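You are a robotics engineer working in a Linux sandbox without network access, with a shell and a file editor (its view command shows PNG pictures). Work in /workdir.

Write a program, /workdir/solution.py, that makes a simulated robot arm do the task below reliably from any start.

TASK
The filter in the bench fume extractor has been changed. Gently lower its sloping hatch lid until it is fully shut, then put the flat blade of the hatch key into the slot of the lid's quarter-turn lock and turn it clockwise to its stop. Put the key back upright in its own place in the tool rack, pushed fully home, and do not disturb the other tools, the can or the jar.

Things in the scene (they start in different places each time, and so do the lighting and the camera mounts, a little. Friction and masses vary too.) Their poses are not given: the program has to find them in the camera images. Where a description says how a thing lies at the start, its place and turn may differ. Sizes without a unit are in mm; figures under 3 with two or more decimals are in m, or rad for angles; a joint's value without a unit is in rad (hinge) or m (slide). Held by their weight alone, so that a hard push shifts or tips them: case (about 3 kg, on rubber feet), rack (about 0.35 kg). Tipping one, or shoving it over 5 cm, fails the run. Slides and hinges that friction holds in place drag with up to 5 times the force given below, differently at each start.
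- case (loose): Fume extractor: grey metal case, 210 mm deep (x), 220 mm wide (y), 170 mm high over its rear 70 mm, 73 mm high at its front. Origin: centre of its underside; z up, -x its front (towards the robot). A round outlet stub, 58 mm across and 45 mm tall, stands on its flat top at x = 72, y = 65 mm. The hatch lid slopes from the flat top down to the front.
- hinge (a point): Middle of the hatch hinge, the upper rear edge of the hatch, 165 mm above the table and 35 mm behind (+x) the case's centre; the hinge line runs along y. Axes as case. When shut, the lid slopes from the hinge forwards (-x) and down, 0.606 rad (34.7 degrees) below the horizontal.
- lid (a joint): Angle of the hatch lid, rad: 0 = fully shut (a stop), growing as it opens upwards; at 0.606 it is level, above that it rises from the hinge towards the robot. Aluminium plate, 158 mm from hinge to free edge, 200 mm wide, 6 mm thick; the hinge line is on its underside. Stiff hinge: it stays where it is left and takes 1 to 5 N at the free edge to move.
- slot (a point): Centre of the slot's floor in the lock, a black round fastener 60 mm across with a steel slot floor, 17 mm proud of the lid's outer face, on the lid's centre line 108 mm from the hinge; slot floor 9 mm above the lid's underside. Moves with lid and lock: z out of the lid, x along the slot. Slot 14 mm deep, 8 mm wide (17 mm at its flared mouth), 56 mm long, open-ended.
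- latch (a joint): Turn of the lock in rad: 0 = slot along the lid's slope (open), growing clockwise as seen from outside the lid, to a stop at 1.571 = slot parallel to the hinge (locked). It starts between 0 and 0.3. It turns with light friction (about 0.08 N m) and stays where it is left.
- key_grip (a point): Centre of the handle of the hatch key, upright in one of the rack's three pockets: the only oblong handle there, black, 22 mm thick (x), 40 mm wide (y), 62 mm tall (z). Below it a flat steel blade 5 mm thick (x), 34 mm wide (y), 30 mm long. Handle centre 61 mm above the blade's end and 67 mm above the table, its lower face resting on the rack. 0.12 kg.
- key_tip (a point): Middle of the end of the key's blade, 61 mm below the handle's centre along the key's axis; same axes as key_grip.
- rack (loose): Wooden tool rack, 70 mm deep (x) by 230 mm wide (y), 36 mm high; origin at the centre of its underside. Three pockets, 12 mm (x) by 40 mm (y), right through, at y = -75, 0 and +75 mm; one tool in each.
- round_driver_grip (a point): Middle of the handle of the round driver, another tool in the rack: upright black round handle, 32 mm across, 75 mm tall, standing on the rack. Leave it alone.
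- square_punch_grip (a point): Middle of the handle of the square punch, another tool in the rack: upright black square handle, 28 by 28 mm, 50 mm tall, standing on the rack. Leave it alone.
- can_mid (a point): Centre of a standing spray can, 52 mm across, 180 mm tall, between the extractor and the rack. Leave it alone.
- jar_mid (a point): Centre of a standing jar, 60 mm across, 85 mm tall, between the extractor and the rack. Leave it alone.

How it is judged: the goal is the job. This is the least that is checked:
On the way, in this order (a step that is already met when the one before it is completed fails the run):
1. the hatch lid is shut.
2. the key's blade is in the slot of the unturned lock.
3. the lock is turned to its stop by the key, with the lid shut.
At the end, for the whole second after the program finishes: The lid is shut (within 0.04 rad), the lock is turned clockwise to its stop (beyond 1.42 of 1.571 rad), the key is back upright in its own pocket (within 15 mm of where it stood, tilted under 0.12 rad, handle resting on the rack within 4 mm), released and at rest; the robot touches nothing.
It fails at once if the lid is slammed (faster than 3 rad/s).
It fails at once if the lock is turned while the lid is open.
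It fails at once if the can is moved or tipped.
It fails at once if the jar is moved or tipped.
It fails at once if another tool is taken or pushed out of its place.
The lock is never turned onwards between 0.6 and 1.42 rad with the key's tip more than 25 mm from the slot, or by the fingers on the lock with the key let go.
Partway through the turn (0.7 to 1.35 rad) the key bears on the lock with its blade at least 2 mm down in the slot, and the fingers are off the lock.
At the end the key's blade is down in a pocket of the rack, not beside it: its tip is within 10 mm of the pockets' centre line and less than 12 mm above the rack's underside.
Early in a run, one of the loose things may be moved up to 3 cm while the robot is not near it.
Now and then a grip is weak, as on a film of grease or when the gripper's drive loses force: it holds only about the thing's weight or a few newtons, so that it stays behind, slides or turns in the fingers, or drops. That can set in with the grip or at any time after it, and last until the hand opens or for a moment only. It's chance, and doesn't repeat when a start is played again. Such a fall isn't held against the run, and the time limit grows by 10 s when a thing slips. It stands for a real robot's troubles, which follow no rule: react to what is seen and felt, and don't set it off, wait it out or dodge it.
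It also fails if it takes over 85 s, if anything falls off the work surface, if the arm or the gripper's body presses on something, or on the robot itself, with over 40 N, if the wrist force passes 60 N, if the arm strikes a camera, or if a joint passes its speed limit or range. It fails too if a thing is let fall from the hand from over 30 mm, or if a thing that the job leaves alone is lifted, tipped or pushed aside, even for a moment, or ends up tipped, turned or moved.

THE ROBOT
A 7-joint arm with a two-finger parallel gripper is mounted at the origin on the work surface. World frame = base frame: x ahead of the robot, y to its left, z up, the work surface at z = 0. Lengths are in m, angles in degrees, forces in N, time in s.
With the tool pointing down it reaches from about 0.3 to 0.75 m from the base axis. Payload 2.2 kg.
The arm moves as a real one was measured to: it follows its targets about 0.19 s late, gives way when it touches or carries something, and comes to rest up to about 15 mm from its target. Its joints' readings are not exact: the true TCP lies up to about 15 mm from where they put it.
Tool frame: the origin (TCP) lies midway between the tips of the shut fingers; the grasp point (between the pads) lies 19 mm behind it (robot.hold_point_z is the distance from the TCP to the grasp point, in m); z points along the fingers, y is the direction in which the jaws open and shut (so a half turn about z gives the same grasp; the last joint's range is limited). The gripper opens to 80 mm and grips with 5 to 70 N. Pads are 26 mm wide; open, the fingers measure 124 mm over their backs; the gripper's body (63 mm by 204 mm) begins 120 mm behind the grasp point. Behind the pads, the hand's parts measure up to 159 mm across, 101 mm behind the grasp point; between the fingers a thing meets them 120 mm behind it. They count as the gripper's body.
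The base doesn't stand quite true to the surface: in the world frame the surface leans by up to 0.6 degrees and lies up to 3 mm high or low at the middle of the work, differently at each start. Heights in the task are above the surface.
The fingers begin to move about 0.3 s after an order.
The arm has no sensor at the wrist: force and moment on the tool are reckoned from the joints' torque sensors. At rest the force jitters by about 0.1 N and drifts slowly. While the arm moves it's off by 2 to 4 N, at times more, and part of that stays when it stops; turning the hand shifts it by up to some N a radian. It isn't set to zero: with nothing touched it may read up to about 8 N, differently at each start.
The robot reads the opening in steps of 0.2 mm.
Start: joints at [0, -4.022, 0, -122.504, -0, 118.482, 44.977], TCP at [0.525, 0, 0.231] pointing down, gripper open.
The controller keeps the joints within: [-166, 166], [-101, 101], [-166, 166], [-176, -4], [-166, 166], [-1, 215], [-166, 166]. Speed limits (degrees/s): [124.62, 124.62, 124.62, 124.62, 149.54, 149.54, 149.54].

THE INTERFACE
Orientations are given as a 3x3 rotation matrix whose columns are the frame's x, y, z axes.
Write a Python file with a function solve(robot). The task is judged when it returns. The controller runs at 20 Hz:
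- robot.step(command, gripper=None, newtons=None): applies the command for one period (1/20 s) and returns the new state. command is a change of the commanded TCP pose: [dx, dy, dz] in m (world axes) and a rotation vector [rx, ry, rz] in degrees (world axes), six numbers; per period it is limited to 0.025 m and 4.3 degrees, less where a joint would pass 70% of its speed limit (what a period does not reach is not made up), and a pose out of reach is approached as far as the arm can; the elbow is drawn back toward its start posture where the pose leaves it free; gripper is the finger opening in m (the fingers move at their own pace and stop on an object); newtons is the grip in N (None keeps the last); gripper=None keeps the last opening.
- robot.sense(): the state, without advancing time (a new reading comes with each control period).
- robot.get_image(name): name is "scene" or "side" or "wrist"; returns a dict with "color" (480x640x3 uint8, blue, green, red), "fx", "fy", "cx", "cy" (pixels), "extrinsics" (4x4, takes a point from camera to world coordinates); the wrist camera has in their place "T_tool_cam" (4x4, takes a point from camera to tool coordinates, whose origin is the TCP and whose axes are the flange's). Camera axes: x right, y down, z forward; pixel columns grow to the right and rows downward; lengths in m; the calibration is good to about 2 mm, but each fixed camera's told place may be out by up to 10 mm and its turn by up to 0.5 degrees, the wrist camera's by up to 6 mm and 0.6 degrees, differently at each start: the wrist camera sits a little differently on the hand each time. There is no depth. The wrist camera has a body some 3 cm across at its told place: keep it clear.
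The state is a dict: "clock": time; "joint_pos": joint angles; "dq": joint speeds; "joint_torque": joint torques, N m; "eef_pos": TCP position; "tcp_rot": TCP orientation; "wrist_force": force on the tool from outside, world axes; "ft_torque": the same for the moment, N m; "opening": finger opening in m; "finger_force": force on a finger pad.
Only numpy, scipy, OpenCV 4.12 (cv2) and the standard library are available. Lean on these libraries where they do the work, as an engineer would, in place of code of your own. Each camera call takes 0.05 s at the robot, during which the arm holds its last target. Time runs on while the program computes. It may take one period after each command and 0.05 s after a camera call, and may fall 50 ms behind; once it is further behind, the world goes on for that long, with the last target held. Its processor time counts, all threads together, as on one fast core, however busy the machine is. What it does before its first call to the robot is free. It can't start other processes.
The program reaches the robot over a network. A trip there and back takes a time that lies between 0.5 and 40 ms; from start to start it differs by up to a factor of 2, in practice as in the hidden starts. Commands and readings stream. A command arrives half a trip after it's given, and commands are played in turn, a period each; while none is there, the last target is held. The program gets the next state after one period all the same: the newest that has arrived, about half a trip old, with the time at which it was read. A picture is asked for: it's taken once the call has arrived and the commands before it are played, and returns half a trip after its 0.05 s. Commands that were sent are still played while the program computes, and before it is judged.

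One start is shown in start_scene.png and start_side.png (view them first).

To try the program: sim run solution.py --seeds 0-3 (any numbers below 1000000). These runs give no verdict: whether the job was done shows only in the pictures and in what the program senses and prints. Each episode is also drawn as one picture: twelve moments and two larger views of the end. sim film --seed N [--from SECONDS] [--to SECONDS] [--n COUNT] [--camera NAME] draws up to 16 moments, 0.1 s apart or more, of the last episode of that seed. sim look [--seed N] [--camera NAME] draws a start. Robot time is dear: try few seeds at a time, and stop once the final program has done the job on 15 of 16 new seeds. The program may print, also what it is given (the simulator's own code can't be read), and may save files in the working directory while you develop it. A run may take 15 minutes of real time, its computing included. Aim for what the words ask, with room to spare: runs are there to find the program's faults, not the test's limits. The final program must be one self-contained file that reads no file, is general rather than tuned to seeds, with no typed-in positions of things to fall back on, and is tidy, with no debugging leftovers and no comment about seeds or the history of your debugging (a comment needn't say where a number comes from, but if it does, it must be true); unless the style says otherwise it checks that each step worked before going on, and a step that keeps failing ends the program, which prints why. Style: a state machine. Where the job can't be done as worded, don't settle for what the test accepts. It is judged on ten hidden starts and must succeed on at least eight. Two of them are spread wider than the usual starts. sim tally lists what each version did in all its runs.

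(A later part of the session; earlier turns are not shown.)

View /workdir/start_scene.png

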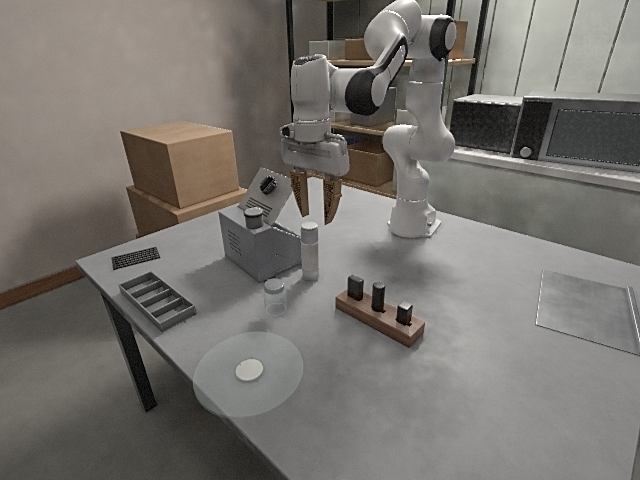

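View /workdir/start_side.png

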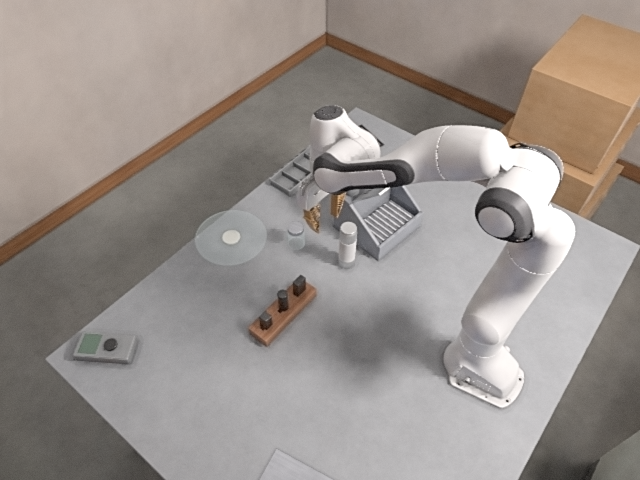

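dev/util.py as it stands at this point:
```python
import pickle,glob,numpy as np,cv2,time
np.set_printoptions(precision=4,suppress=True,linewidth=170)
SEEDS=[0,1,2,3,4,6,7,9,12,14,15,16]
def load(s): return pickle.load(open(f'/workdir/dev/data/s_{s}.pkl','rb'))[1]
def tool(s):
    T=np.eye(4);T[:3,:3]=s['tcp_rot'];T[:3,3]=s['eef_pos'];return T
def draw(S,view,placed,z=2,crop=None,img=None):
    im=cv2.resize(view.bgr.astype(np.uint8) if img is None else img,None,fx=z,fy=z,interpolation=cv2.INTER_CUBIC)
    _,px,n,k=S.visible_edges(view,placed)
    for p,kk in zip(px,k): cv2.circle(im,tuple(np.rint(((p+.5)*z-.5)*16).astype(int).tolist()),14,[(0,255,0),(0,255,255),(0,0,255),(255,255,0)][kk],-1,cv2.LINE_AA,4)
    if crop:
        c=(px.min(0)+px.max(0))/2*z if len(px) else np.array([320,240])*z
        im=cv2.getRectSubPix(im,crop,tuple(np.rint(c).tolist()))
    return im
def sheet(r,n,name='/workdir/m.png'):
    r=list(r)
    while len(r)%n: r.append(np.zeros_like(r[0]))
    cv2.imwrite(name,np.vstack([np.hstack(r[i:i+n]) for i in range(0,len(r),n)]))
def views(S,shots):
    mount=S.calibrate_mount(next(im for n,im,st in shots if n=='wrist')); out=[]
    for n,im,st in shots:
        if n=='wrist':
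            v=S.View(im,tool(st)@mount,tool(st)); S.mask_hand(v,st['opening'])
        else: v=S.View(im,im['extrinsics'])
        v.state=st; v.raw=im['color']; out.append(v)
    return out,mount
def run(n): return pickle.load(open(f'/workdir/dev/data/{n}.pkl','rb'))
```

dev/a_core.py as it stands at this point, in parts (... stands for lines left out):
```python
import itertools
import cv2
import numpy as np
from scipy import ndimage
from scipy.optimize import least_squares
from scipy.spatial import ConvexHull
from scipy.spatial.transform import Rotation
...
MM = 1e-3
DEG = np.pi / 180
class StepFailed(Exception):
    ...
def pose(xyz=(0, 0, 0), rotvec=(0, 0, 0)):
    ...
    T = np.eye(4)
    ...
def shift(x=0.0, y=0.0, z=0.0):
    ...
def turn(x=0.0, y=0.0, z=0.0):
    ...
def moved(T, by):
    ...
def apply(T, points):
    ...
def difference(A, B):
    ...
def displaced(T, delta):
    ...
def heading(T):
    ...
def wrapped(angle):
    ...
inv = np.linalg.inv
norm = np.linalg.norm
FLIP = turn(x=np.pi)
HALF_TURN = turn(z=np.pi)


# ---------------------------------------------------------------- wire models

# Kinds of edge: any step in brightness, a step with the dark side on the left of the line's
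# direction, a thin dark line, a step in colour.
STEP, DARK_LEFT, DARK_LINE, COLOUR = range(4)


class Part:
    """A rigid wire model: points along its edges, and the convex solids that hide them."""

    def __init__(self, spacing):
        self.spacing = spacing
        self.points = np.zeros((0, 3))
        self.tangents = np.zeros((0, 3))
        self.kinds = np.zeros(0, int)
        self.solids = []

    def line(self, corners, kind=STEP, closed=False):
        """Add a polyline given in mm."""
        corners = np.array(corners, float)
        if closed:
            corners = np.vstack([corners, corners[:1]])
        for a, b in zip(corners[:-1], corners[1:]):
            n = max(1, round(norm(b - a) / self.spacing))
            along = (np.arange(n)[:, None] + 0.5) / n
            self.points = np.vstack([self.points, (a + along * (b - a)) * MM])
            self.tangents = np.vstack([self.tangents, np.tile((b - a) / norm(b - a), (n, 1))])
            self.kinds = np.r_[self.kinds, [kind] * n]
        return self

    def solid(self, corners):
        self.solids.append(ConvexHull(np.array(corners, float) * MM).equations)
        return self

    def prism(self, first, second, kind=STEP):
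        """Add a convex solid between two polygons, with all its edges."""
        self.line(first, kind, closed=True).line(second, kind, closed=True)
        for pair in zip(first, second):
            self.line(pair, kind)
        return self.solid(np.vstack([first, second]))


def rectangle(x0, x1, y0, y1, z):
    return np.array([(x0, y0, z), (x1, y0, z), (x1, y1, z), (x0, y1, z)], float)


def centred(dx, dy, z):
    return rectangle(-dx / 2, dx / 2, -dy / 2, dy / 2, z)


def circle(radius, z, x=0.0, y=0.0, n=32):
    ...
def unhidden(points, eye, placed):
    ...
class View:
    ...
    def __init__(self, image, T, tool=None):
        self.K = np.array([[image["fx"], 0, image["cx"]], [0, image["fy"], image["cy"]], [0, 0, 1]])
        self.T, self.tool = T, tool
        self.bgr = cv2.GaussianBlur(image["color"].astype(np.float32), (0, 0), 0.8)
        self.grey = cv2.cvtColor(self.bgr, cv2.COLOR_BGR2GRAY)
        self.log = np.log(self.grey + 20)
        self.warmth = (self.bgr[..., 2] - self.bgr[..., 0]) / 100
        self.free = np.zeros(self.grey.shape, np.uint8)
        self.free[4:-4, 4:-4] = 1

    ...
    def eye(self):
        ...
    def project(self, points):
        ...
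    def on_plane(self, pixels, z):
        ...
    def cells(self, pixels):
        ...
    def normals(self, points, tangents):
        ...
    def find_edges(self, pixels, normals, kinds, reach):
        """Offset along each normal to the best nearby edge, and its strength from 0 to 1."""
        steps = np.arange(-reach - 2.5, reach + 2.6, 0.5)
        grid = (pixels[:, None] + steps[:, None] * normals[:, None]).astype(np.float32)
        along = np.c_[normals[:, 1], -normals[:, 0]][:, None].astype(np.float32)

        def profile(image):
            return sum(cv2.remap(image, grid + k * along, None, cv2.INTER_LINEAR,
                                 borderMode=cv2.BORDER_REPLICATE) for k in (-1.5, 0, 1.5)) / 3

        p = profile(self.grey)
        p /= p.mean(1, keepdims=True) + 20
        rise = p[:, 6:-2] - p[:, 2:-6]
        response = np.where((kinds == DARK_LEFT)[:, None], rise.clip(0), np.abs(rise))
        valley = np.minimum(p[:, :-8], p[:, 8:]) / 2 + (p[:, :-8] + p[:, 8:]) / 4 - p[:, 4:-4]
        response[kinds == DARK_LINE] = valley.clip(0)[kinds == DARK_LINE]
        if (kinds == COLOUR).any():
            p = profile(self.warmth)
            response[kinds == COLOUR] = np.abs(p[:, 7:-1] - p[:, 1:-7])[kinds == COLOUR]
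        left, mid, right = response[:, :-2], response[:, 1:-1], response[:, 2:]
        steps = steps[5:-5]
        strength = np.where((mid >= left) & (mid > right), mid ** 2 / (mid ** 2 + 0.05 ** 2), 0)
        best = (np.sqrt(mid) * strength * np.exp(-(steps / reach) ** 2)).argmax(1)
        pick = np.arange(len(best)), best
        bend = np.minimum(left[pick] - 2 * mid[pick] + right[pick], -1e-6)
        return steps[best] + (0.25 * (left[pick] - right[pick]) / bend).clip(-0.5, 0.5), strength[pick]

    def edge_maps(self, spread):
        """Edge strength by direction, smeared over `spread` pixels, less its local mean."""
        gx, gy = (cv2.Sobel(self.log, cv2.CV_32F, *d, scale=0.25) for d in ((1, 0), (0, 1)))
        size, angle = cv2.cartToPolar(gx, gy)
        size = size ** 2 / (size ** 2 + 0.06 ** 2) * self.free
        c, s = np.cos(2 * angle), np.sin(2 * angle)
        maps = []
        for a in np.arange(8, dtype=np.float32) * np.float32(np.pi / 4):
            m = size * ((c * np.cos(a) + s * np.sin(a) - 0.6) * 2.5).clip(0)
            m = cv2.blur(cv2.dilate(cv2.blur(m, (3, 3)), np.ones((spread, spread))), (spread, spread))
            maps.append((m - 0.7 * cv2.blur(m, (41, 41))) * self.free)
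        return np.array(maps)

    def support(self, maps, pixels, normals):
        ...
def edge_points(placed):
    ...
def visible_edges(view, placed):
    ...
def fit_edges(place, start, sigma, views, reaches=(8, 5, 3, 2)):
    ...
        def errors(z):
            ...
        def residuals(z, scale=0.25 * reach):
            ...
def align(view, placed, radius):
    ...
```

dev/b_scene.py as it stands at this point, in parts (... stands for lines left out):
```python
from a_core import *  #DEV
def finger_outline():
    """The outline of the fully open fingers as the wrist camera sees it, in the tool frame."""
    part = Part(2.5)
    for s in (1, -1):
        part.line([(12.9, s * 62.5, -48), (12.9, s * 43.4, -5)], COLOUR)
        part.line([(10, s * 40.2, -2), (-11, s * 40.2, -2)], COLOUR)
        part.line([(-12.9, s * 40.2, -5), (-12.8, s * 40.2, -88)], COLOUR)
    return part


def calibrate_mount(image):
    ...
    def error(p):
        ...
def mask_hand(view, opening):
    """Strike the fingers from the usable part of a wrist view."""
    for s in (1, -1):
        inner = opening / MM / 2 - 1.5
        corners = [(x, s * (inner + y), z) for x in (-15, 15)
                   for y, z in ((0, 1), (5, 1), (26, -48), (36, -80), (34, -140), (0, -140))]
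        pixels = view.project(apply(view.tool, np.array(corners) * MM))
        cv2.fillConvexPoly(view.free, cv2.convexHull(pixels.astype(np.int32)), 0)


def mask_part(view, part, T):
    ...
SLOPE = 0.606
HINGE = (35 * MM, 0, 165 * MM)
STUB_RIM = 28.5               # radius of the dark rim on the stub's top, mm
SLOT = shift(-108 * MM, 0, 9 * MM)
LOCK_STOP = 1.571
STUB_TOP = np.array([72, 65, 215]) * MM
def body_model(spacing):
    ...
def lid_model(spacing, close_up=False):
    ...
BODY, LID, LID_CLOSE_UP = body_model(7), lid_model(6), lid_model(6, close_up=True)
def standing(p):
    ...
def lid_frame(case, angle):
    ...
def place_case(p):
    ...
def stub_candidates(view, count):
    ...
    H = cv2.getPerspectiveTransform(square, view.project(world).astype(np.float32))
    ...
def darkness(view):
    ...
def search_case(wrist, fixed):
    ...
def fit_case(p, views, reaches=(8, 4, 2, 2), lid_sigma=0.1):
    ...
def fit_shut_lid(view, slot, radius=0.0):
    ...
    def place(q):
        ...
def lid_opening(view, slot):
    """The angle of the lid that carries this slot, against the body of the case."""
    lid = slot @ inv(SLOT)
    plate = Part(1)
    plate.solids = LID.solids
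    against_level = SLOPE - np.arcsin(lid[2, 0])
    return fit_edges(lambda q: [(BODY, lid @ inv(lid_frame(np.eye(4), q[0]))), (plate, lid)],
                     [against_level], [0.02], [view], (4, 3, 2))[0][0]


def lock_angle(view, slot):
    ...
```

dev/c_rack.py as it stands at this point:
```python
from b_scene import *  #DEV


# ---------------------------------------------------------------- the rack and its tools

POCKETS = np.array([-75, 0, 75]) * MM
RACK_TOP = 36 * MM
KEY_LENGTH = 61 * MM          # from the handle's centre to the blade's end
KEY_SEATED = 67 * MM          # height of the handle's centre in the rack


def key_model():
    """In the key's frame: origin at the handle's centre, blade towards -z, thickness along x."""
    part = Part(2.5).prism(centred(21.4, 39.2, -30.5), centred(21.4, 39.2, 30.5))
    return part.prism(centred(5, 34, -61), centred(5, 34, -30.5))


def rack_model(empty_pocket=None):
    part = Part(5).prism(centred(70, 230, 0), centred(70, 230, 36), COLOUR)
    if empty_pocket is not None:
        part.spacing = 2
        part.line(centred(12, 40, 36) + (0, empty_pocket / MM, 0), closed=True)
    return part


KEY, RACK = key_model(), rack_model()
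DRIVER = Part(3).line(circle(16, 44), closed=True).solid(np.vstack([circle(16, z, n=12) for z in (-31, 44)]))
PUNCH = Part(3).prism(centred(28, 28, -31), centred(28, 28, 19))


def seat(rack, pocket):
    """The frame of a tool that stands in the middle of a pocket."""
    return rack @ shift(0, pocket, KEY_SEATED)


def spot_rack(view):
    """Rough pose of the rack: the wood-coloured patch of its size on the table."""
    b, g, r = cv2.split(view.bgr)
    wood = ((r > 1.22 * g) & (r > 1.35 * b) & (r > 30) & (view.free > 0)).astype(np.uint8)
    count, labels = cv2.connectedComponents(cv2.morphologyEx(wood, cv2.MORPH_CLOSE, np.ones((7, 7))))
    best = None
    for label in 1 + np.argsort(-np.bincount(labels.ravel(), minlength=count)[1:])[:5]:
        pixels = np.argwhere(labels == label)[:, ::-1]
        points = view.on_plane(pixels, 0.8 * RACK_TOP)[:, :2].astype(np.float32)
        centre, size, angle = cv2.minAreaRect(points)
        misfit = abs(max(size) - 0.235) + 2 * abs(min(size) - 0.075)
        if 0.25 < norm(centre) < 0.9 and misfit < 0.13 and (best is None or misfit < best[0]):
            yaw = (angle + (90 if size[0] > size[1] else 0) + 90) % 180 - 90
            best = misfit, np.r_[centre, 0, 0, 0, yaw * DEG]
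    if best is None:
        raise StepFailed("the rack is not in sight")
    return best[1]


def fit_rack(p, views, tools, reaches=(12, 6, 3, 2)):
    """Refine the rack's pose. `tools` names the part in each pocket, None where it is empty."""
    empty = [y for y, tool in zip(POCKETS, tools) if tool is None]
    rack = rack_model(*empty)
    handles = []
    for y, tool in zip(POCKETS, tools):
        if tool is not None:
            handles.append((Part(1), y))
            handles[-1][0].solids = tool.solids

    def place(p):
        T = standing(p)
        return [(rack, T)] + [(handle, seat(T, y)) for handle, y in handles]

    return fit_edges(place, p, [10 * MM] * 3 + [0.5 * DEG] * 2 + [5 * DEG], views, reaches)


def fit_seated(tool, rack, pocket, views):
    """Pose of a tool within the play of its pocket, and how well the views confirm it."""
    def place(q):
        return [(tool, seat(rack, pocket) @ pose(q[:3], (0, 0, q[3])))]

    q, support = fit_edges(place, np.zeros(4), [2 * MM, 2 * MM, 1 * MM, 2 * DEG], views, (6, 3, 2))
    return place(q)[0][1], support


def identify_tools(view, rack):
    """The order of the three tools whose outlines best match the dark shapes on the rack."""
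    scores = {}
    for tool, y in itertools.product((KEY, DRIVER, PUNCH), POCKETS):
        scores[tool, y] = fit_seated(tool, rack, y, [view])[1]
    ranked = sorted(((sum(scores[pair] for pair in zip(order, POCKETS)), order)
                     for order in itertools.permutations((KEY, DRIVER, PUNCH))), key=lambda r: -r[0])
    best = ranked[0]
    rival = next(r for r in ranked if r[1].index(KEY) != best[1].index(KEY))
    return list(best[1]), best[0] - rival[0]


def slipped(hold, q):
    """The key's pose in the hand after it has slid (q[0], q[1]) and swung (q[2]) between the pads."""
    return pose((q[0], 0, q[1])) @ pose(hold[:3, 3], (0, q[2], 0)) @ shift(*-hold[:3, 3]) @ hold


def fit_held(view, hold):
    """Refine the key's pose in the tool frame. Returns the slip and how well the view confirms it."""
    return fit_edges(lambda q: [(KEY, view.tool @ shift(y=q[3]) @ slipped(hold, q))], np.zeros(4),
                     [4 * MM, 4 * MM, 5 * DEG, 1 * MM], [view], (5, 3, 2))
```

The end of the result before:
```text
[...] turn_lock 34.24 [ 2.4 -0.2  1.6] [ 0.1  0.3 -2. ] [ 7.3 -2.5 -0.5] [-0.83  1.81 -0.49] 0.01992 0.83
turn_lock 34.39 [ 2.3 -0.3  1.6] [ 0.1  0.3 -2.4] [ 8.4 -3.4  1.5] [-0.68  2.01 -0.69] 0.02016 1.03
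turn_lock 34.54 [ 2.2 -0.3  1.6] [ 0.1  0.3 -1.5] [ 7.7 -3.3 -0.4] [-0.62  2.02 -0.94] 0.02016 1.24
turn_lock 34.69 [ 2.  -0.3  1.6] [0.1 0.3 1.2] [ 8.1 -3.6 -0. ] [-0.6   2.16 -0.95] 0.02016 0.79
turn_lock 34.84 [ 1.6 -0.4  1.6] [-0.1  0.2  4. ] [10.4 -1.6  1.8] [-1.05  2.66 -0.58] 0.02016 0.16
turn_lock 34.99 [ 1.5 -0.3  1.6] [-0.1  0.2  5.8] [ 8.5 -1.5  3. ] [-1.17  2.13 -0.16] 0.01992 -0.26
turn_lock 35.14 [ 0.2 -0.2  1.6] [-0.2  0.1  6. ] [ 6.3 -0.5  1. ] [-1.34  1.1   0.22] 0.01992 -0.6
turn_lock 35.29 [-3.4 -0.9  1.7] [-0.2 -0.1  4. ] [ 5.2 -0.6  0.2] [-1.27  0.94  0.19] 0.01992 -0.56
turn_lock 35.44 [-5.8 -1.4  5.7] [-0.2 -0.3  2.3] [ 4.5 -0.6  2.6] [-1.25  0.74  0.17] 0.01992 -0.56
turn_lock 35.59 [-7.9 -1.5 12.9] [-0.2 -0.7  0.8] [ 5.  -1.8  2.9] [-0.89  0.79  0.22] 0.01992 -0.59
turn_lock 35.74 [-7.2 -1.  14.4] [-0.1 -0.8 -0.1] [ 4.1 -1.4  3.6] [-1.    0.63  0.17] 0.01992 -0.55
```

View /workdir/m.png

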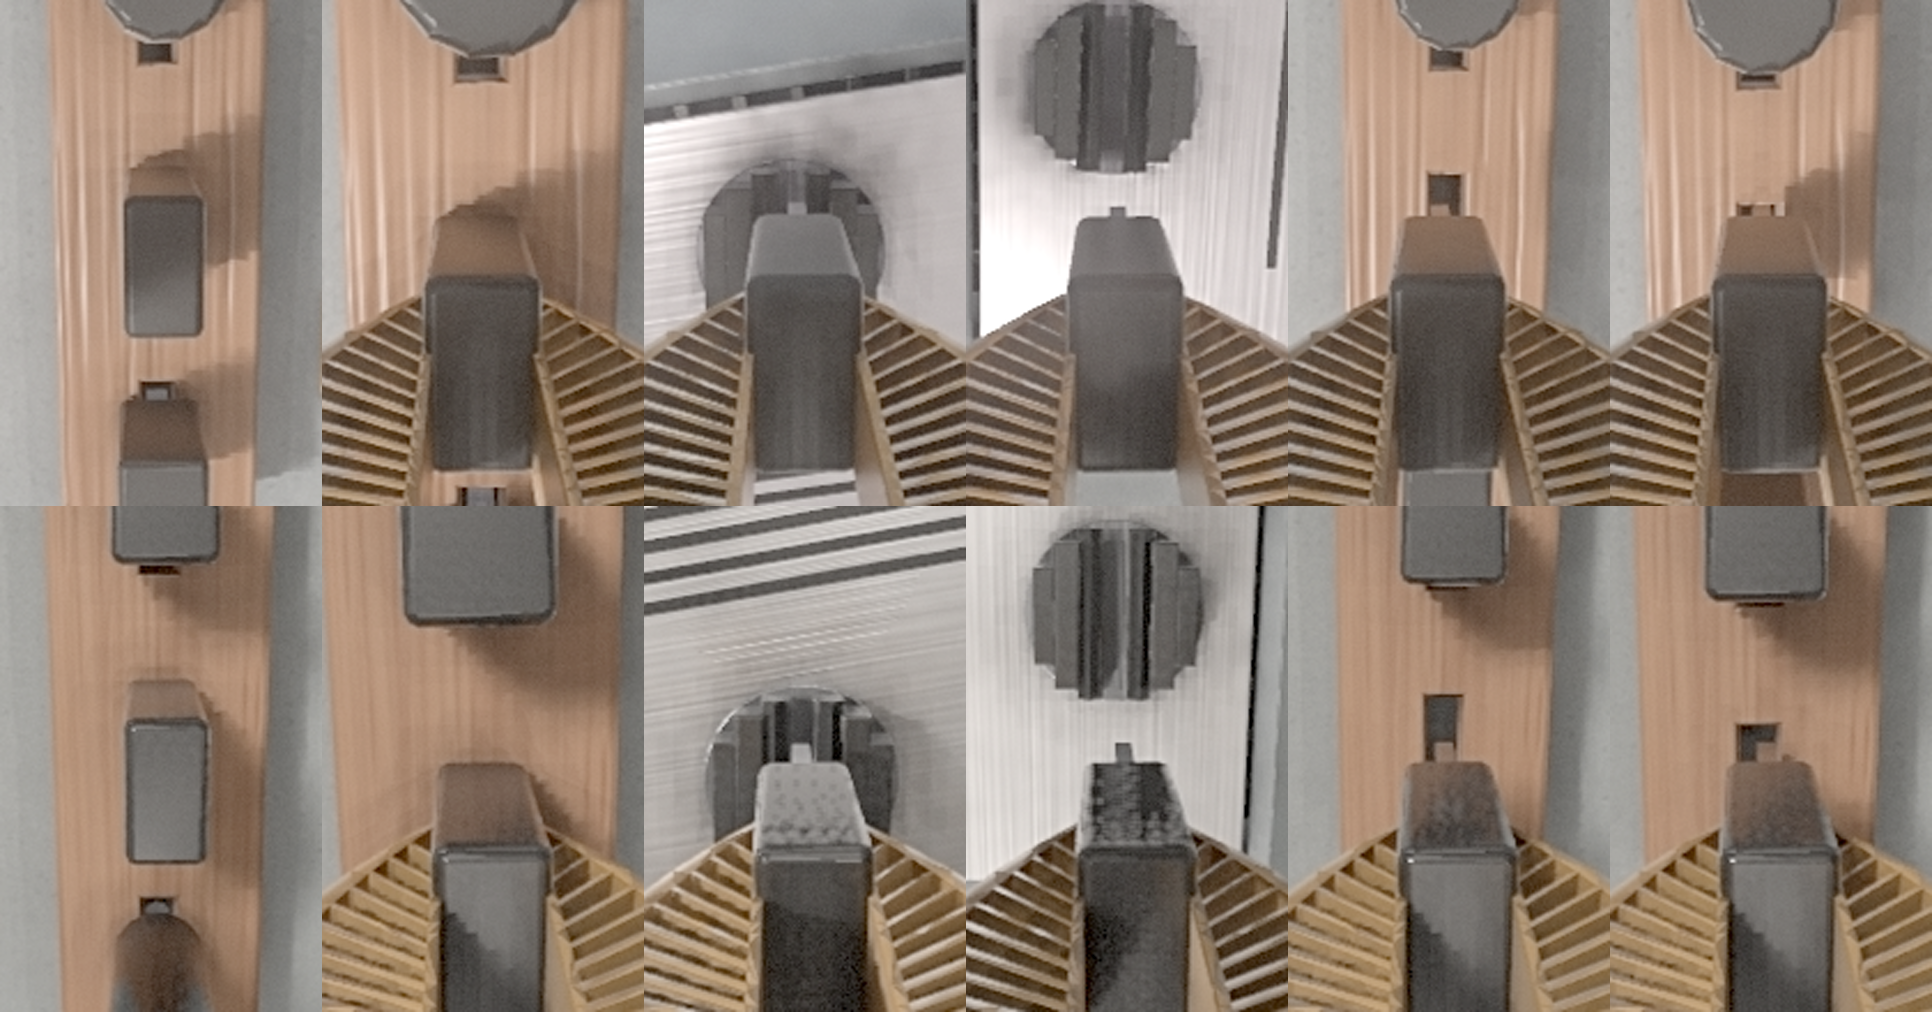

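```bash
cd /workdir/dev; cat > t11.py <<'E'
from util import *
import c_rack as S
from c_rack import *
log,shots,_=run('b_4'); V,mount=views(S,shots); W=[v for v in V if v.tool is not None]
rack=np.array([ 0.5867,-0.2723,0.0087,0,0,-0.4176]);r=[];tools=[PUNCH,KEY,DRIVER]
for i in(5,6,7,11,12):
    v=W[i]; t=tools if i<8 else [PUNCH,None,DRIVER]
    p,sup=fit_rack(rack,[v],t,(8,4,2,2)); pl=[(rack_model(0) if i>8 else RACK,standing(p))]
    if i<8:
        K,s2=fit_seated(KEY,standing(p),0,[v]); pl.append((KEY,K)); print(K[:3,3],s2,(inv(v.tool)@K)[:3,3])
    print(i,p,sup,v.tool[:3,3])
    im=draw(S,v,pl,2.5,None,v.raw); r.append(im[:1200,620:1020])
sheet(r,5)
for tag,T,st in log[::2]:
    if 19.8<st['clock']<23:
        e=difference(tool(st),T);R=T[:3,:3]; print(tag,round(st['clock'],2),T[2,3].round(3),(e[:3]@R/MM).round(1),(e[3:]@R/DEG).round(1),(st['wrist_force']@R).round(1),st['opening'])
E
python3 t11.py
```

View /workdir/m.png

```text
[ 0.5845 -0.2702  0.0759] 0.959731543624161 [ 0.0524 -0.013   0.1632]
5 [ 0.5824 -0.2744  0.0088 -0.0016  0.0004 -0.4265] 0.9919354838709677 [ 0.5754 -0.3235  0.239 ]
[ 0.5882 -0.2685  0.0763] 0.7092198581560284 [0.0069 0.0022 0.0562]
6 [ 0.5875 -0.2705  0.0095 -0.0035  0.0016 -0.4177] 0.9391304347826087 [ 0.583  -0.2736  0.1325]
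[ 0.5857 -0.2731  0.0745] 0.44776119402985076 [-0.0017  0.0005 -0.012 ]
7 [ 0.5857 -0.275   0.0076 -0.0012  0.0005 -0.4148] 0.8166666666666667 [ 0.586  -0.2715  0.0625]
11 [ 0.5874 -0.2701  0.0076 -0.0007 -0.0002 -0.4213] 0.7786885245901639 [ 0.5842 -0.2717  0.1359]
12 [ 0.5883 -0.2696  0.0082 -0.001   0.0003 -0.4172] 0.6050420168067226 [ 0.5895 -0.269   0.1041]
grasp_key 19.87 0.062 [-0.4  3.   1.9] [-0. -0.  0.] [-1.1 -0.2 -0.2] 0.05208
grasp_key 19.97 0.062 [-0.3  2.6  2.5] [-0. -0.  0.] [ 0.  -0.5 -0.1] 0.05208
grasp_key 20.07 0.062 [-0.2  2.2  2.9] [ 0. -0.  0.] [-1.2  0.7  1.1] 0.05208
grasp_key 20.17 0.062 [-0.   1.6  2.7] [ 0. -0. -0.] [-0.6  0.6  0.3] 0.05208
grasp_key 20.27 0.062 [0.1 1.1 2. ] [ 0.  0. -0.] [-1.2  0.9  0.8] 0.05208
grasp_key 20.37 0.062 [0.1 0.6 0.9] [-0.  0. -0.] [-0.9  1.4  1.2] 0.05208
grasp_key 20.47 0.062 [ 0.1  0.3 -0.1] [-0.1  0.  -0. ] [0.5 1.5 0.3] 0.05208
grasp_key 20.57 0.062 [ 0.1 -0.1 -0.9] [-0.1  0.  -0. ] [-0.7  1.4  0.6] 0.05208
grasp_key 20.67 0.062 [ 0.1 -0.3 -1.2] [-0.1  0.   0. ] [-1.  1.  1.] 0.05208
grasp_key 20.77 0.062 [ 0.1 -0.5 -1.1] [-0.1  0.  -0. ] [-1.2  0.5  1.1] 0.05208
grasp_key 20.87 0.062 [ 0.  -0.7 -0.9] [-0.1  0.  -0. ] [-1.5  1.   0.3] 0.04992
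grasp_key 20.97 0.062 [ 0.  -0.8 -0.8] [-0.  0. -0.] [-1.6  0.3  0.3] 0.041280000000000004
grasp_key 21.07 0.062 [ 0.  -0.8 -0.8] [-0.  0. -0.] [-1.7 -0.2  0.2] 0.03144
grasp_key 21.17 0.062 [ 0.  -0.8 -0.8] [-0.1  0.  -0. ] [-1.6 -0.8  0.1] 0.02136
grasp_key 21.27 0.062 [ 0.  -0.8 -0.8] [-0.1  0.  -0. ] [-1.8  0.1 -0.9] 0.01992
grasp_key 21.42 0.062 [ 0.  -0.8 -0.6] [-0.1  0.  -0. ] [-1.7  0.1 -0.9] 0.01992
grasp_key 21.52 0.064 [ 0.  -0.8  1.8] [-0.  0.  0.] [-1.6  0.3 -0.1] 0.01992
grasp_key 21.62 0.07 [ 0.1 -0.8  7.5] [-0.1  0.  -0. ] [-1.3 -0.3  1.7] 0.01992
grasp_key 21.72 0.077 [ 0.1 -0.5 13.3] [-0.1 -0.  -0. ] [-1.2  0.7  1.3] 0.01992
grasp_key 21.82 0.083 [ 0.1  0.9 16.7] [-0.4 -0.  -0. ] [-1.2  0.3  2.8] 0.01992
grasp_key 21.92 0.09 [ 0.3  3.  17.5] [-0.9 -0.  -0. ] [-1.9  1.3  2.9] 0.01992
grasp_key 22.02 0.097 [ 0.4  3.2 16.6] [-1.   0.  -0.1] [0.1 0.4 2.3] 0.01992
grasp_key 22.12 0.101 [ 0.5  2.4 12.5] [-1.   0.  -0.1] [-0.7  1.3  3. ] 0.01992
aim_key 22.22 0.102 [0.6 1.6 5.9] [-0.9  0.1 -0.1] [0.7 1.6 2.4] 0.01992
aim_key 22.32 0.107 [0.5 0.7 5.6] [-0.7  0.1 -0. ] [-0.   0.4  2.3] 0.01992
aim_key 22.42 0.128 [ 0.5 -0.5 22.7] [-0.4  0.1 -0.1] [-1.6  0.6  3.9] 0.01992
aim_key 22.52 0.162 [ 0.4 -1.4 44. ] [ 0.1  0.  -0.1] [-1.1  1.4  5.1] 0.01992
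aim_key 22.62 0.196 [ 0.6 -0.9 53.4] [ 0.5  0.1 -0.1] [-1.4  1.1  5.7] 0.01992
aim_key 22.72 0.23 [ 0.9  0.1 52.6] [ 0.5  0.1 -0.1] [-1.6  1.6  2.7] 0.01992
aim_key 22.82 0.263 [ 0.4  0.5 46.6] [ 0.4  0.2 -0. ] [-0.7  2.   2.5] 0.01992
aim_key 22.92 0.285 [-8.6  5.9 30.7] [0.6 0.3 1.7] [-1.9  1.3  2.2] 0.01992
```

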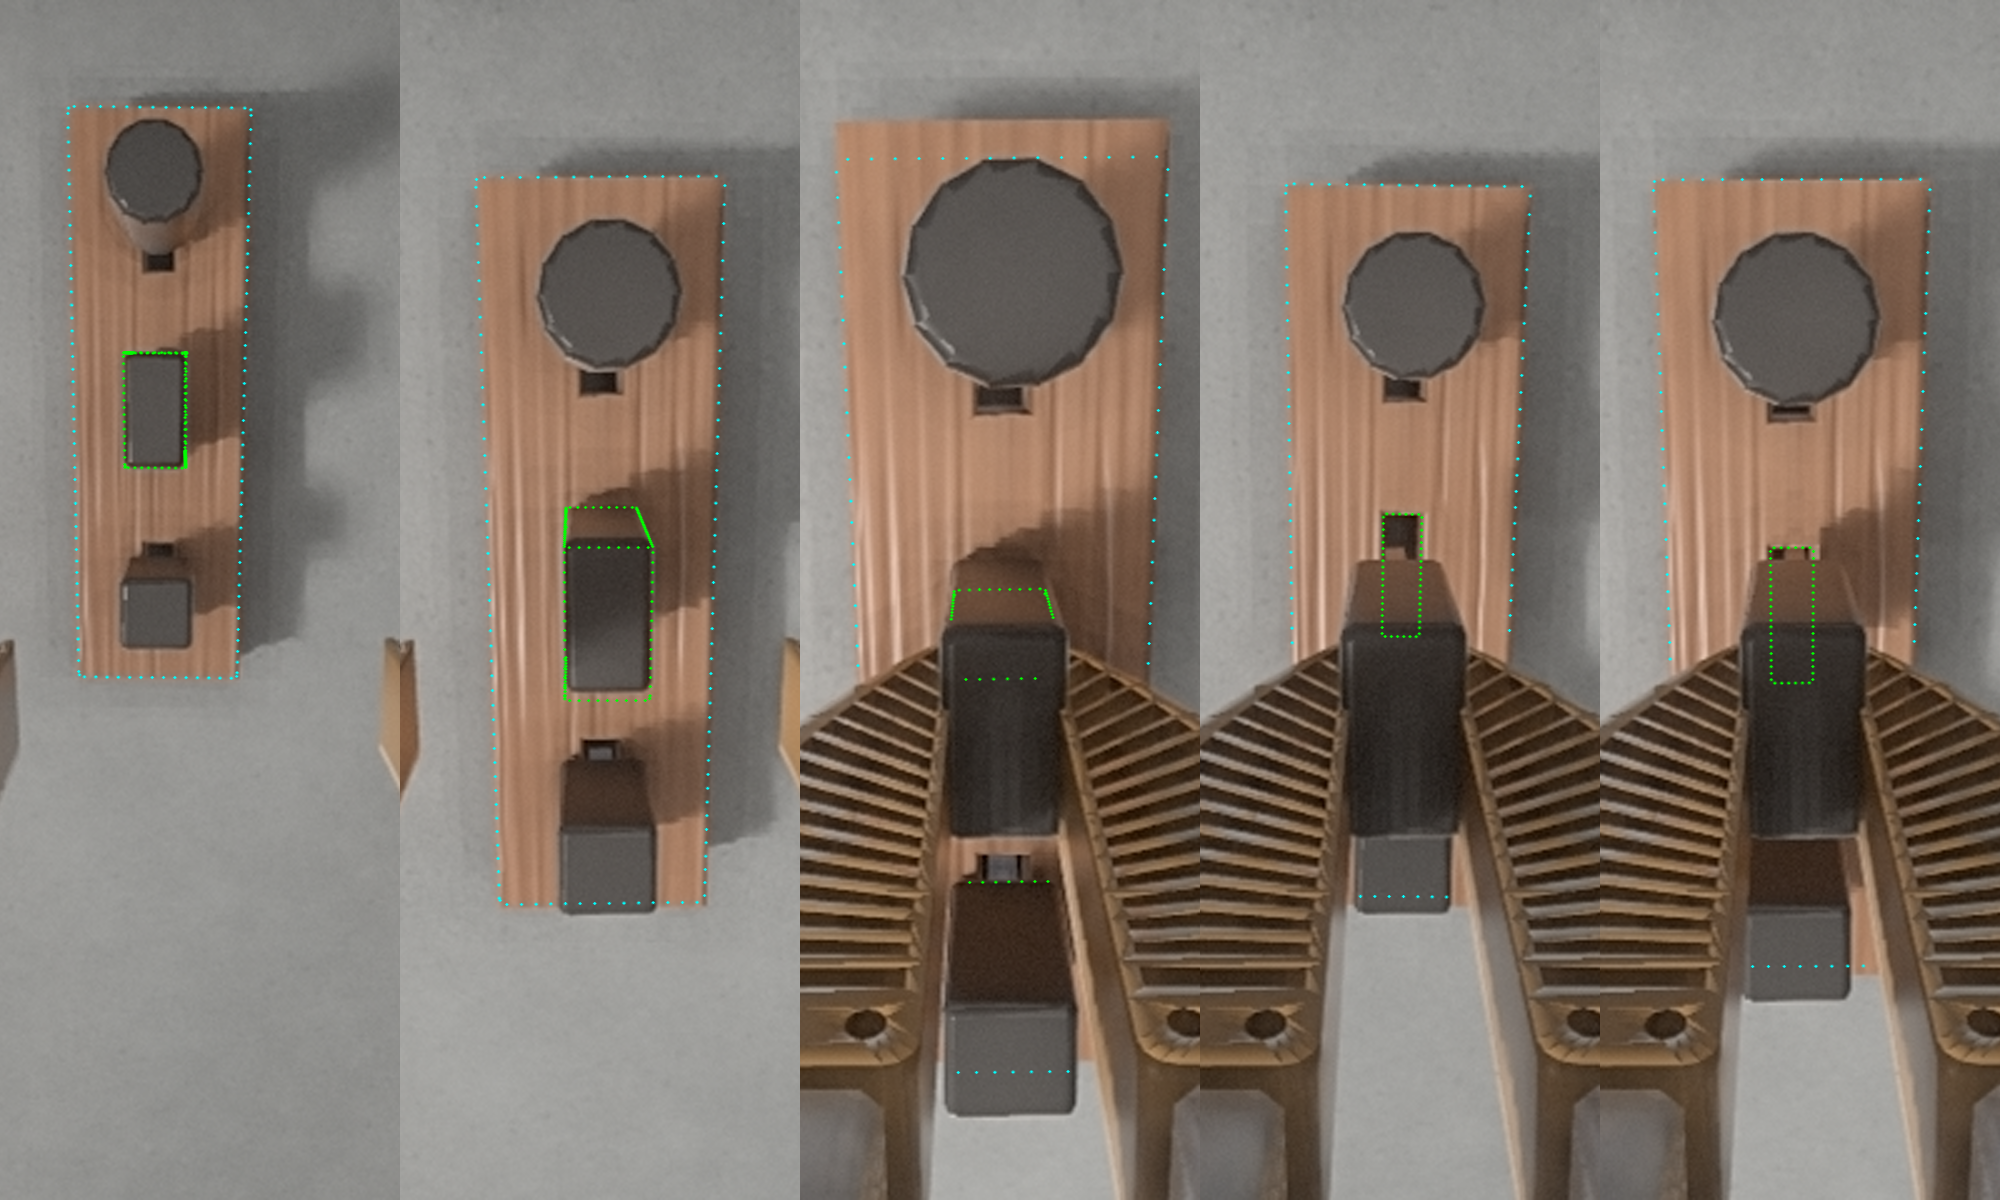

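```bash
cd /workdir/dev; python3 - <<'E'
s=open('a_core.py').read()
s=s.replace("""# Kinds of edge: any step in brightness, a step with the dark side on the left of the line's
# direction, a thin dark line, a step in colour.
STEP, DARK_LEFT, DARK_LINE, COLOUR = range(4)""","""# Kinds of edge: any step in brightness or colour; a step with the darker side on the left of
# the line's direction; a thin dark line; a step with the warmer colour on the left.
STEP, DARK_LEFT, DARK_LINE, WARM_LEFT = range(4)""")
a=s.index("        p = profile(self.grey)");b=s.index("        left, mid, right")
s=s[:a]+'''        grey, warmth = profile(self.grey), profile(self.warmth)
        level = grey.mean(1, keepdims=True) + 20
        grey, warmth = grey / level, warmth / level
        rise, cooling = grey[:, 6:-2] - grey[:, 2:-6], warmth[:, 1:-7] - warmth[:, 7:-1]
        before, after = grey[:, :-8], grey[:, 8:]
        valley = np.minimum(before, after) / 2 + (before + after) / 4 - grey[:, 4:-4]
        response = np.choose(kinds[:, None], [np.hypot(rise, 0.6 * cooling), rise, valley, cooling]).clip(0)
'''+s[b:]
s=s.replace("(self.bgr[..., 2] - self.bgr[..., 0]) / 100","self.bgr[..., 2] - self.bgr[..., 0]")
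s=s.replace('''        gx, gy = (cv2.Sobel(self.log, cv2.CV_32F, *d, scale=0.25) for d in ((1, 0), (0, 1)))
        size, angle = cv2.cartToPolar(gx, gy)
''','''        both = np.dstack([self.log, 0.5 * self.warmth / (self.grey + 20)])
        size, angle = cv2.cartToPolar(*(cv2.Sobel(both, cv2.CV_32F, *d, scale=0.25) for d in ((1, 0), (0, 1))))
        grey_wins = size[..., 0] > size[..., 1]
        size, angle = (np.where(grey_wins, m[..., 0], m[..., 1]) for m in (size, angle))
''')
s=s.replace('''    def line(self, corners, kind=STEP, closed=False):''','''    def line(self, corners, kind=STEP, closed=False, spacing=None):''').replace("norm(b - a) / self.spacing","norm(b - a) / (spacing or self.spacing)")
s=s.replace('''    def prism(self, first, second, kind=STEP):''','''    def prism(self, first, second):''').replace("self.line(first, kind, closed=True).line(second, kind, closed=True)","self.line(first, closed=True).line(second, closed=True)").replace("self.line(pair, kind)","self.line(pair)")
s=s.replace('''

def rectangle(''','''
    def as_screen(self):
        """The same part without its edges: it only hides others."""
        screen = Part(self.spacing)
        screen.solids = self.solids
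        return screen


def rectangle(''').replace("[kind] * n]\n        return self\n","[kind] * n]\n        return self\n")
open('a_core.py','w').write(s)
s=open('b_scene.py').read()
a=s.index("    for s in (1, -1):\n        part.line([(12.9");b=s.index("    return part\n")
s=s[:a]+'''    for s in (1, -1):
        for a, b in (((12.9, 62.5, -48), (12.9, 43.4, -5)), ((10, 40.2, -2), (-11, 40.2, -2)),
                     ((-12.9, 40.2, -5), (-12.8, 40.2, -88))):
            part.line((np.array([a, b]) * (1, s, 1))[::s], WARM_LEFT)
'''+s[b:]
s=s.replace("    plate = Part(1)\n    plate.solids = LID.solids\n","").replace("(plate, lid)","(LID.as_screen(), lid)")
open('b_scene.py','w').write(s)
s=open('c_rack.py').read()
a=s.index("def rack_model");b=s.index("DRIVER =")
s=s[:a]+'''def rack_model(eye):
    """The rack's outline as seen from an eye given in the rack's frame, and its pockets."""
    part = Part(5)
    corners = centred(69.4, 229.4, 0)
    for a, b in zip(corners, np.roll(corners, -1, 0)):
        middle = (a + b) / 2
        z = 0 if (eye / MM - middle) @ middle > 0 else 36
        part.line([a + (0, 0, z), b + (0, 0, z)], WARM_LEFT, spacing=norm(b - a) / 40)
    for y in POCKETS:
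        part.line(centred(12, 40, 36) + (0, y / MM, 0), DARK_LEFT, closed=True, spacing=2)
    return part


KEY = key_model()
'''+s[b:]
a=s.index("def fit_rack");b=s.index("def fit_seated")
s=s[:a]+'''def best_fit(place, starts, sigma, view, reaches):
    """fit_edges() from several starts; the one that the view confirms best."""
    return max((fit_edges(place, start, sigma, [view], reaches) for start in starts), key=lambda f: f[1])


def fit_rack(p, view, tools):
    """Refine the rack's pose. `tools` names the part in each pocket, None where it is empty."""
    outline = rack_model(apply(inv(standing(p)), view.eye))
    screens = [(tool.as_screen(), y) for tool, y in zip(tools, POCKETS) if tool]

    def place(p):
        T = standing(p)
        return [(outline, T)] + [(screen, seat(T, y)) for screen, y in screens]

    return fit_edges(place, p * (1, 1, 1, 0, 0, 1), [10 * MM] * 3 + [0.7 * DEG] * 2 + [5 * DEG],
                     [view], (20, 10, 4, 2))


'''+s[b:]
a=s.index("def fit_seated");b=s.index("def identify_tools")
s=s[:a]+'''def fit_seated(tool, rack, pocket, view, offsets=(0,)):
    """Pose of a tool within the play of its pocket, and how well the view confirms it."""
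    def place(q):
        return [(tool, seat(rack, pocket) @ pose(q[:3], (0, 0, q[3])))]

    q, support = best_fit(place, [(0, y, 0, 0) for y in offsets], [2 * MM, 2 * MM, 1 * MM, 2 * DEG],
                          view, (5, 3, 2))
    return place(q)[0][1], support


'''+s[b:]
s=s.replace("rack, y, [view])","rack, y, view)")
open('c_rack.py','w').write(s)
E
cat > t11.py <<'E'
from util import *
import c_rack as S
from c_rack import *
r=[]
for n,tools in (('b_4',[PUNCH,KEY,DRIVER]),('b_0',[DRIVER,KEY,PUNCH])):
  log,shots,_=run(n); V,mount=views(S,shots); W=[v for v in V if v.tool is not None]
  print(difference(mount,shots[0][1]['T_tool_cam'])/np.r_[[MM]*3,[DEG]*3])
  p=spot_rack(W[5])
  for i in(5,6,7,11,12):
    v=W[i]; t=tools if i<8 else [None if x is KEY else x for x in tools]
    if i>8: mask_part(v,KEY,v.tool@hold)
    p,sup=fit_rack(p,v,t); pl=[(rack_model(apply(inv(standing(p)),v.eye)),standing(p))]+[(x.as_screen(),seat(standing(p),y)) for x,y in zip(t,POCKETS) if x]
    if i<8:
        K,s2=fit_seated(KEY,standing(p),0,v,(-.003,0,.003)); pl.append((KEY,K)); hold=inv(v.tool)@K; print('    ',(inv(seat(standing(p),0))@K)[:3,3],s2,hold[:3,3])
    print(i,p,sup,v.tool[:3,3])
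    im=draw(S,v,pl,2.2,None,v.raw); r.append(im[:960,520:920])
  for v in W[7:13]:
    v.free[:]=1; mask_hand(v,.02); q,sup=fit_held(v,hold); print('held',q/[MM,MM,DEG,MM],sup,apply(slipped(hold,q),[0,0,-.061]))
sheet(r,5)
E
python3 t11.py
```

View /workdir/m.png

```text
[-0.073   0.3903 -4.7085 -0.0432 -0.0235  0.0114]
     [0.0003 0.0042 0.    ] 0.7986577181208053 [ 0.0521 -0.013   0.1623]
5 [ 0.5824 -0.2744  0.0098 -0.004   0.001  -0.4256] 0.9631578947368421 [ 0.5754 -0.3235  0.239 ]
     [-0.0002  0.0044 -0.0003] 0.7153284671532847 [0.0094 0.0021 0.0547]
6 [ 0.5873 -0.2707  0.0112 -0.0074  0.0027 -0.4179] 0.9047619047619048 [ 0.583  -0.2736  0.1325]
     [-0.0002 -0.0023  0.0001] 0.5633802816901409 [ 0.0015  0.0008 -0.0139]
7 [ 0.5884 -0.2686  0.0093 -0.0024  0.0003 -0.4149] 0.8787878787878788 [ 0.586  -0.2715  0.0625]
11 [ 0.5873 -0.2704  0.0098 -0.0015 -0.0004 -0.42  ] 0.9736842105263158 [ 0.5842 -0.2717  0.1359]
12 [ 0.5882 -0.2698  0.0102 -0.0027  0.0008 -0.4166] 0.9550561797752809 [ 0.5895 -0.269   0.1041]
held [ 0.3877 -2.6745  1.6136  0.1514] 0.6164383561643836 [0.0037 0.0008 0.0444]
held [ 1.2543 -1.7955 -0.1931  0.0142] 0.6301369863013698 [0.0026 0.0008 0.0453]
held [ 1.6803 -0.8731 -0.8864 -0.0107] 0.6103896103896104 [0.0023 0.0008 0.0462]
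held [ 3.1173  2.2923 -0.5196 -1.1322] 0.8024691358024691 [0.0041 0.0008 0.0494]
held [ 1.1435  0.1022 -1.1506 -0.4347] 0.5526315789473685 [0.0015 0.0008 0.0472]
held [ 1.8169 -0.3409  1.5523 -0.3958] 0.4868421052631579 [0.005  0.0008 0.0467]
[ 4.0421 -1.5913  0.7284 -0.1702  0.095   0.018 ]
     [ 0.0006  0.0014 -0.0001] 0.8813559322033898 [ 0.0488 -0.0004  0.1615]
5 [ 0.5673  0.1504  0.0109 -0.0002  0.0001 -0.1184] 0.9602272727272727 [0.5624 0.1035 0.2394]
     [ 0.0004  0.0016 -0.0003] 0.6428571428571429 [0.0102 0.0014 0.0514]
6 [ 0.5686  0.1552  0.0114  0.0023 -0.0021 -0.1136] 0.9017341040462428 [0.5664 0.1473 0.1297]
     [ 0.0013  0.0002 -0.0001] 0.6857142857142857 [ 0.0001 -0.0001 -0.0157]
7 [ 0.5685  0.1567  0.011  -0.0013 -0.0003 -0.1095] 0.8942307692307693 [0.57   0.1567 0.0622]
11 [ 0.5688  0.1544  0.0121 -0.0003 -0.0005 -0.1133] 0.8976377952755905 [0.5683 0.1522 0.1357]
12 [ 0.5685  0.1556  0.0115  0.0016 -0.0003 -0.1117] 0.8956521739130435 [0.5708 0.1542 0.1031]
held [ 0.7541  0.6477  1.7642 -0.0894] 0.704225352112676 [ 0.0027 -0.0003  0.0459]
held [ 1.2354 -0.4817  1.1162 -0.2306] 0.8873239436619719 [ 0.0025 -0.0003  0.0448]
held [ 1.1524 -0.2183  1.1321 -0.3538] 0.8873239436619719 [ 0.0024 -0.0003  0.0451]
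held [0.9171 1.2748 0.9242 0.023 ] 0.6575342465753424 [ 0.002  -0.0003  0.0466]
held [ 0.2352  2.0251  1.8503 -0.3804] 0.7222222222222222 [ 0.0023 -0.0003  0.0473]
held [ 0.1565  1.6256  1.6497 -0.395 ] 0.7714285714285715 [ 0.002  -0.0003  0.0469]
```

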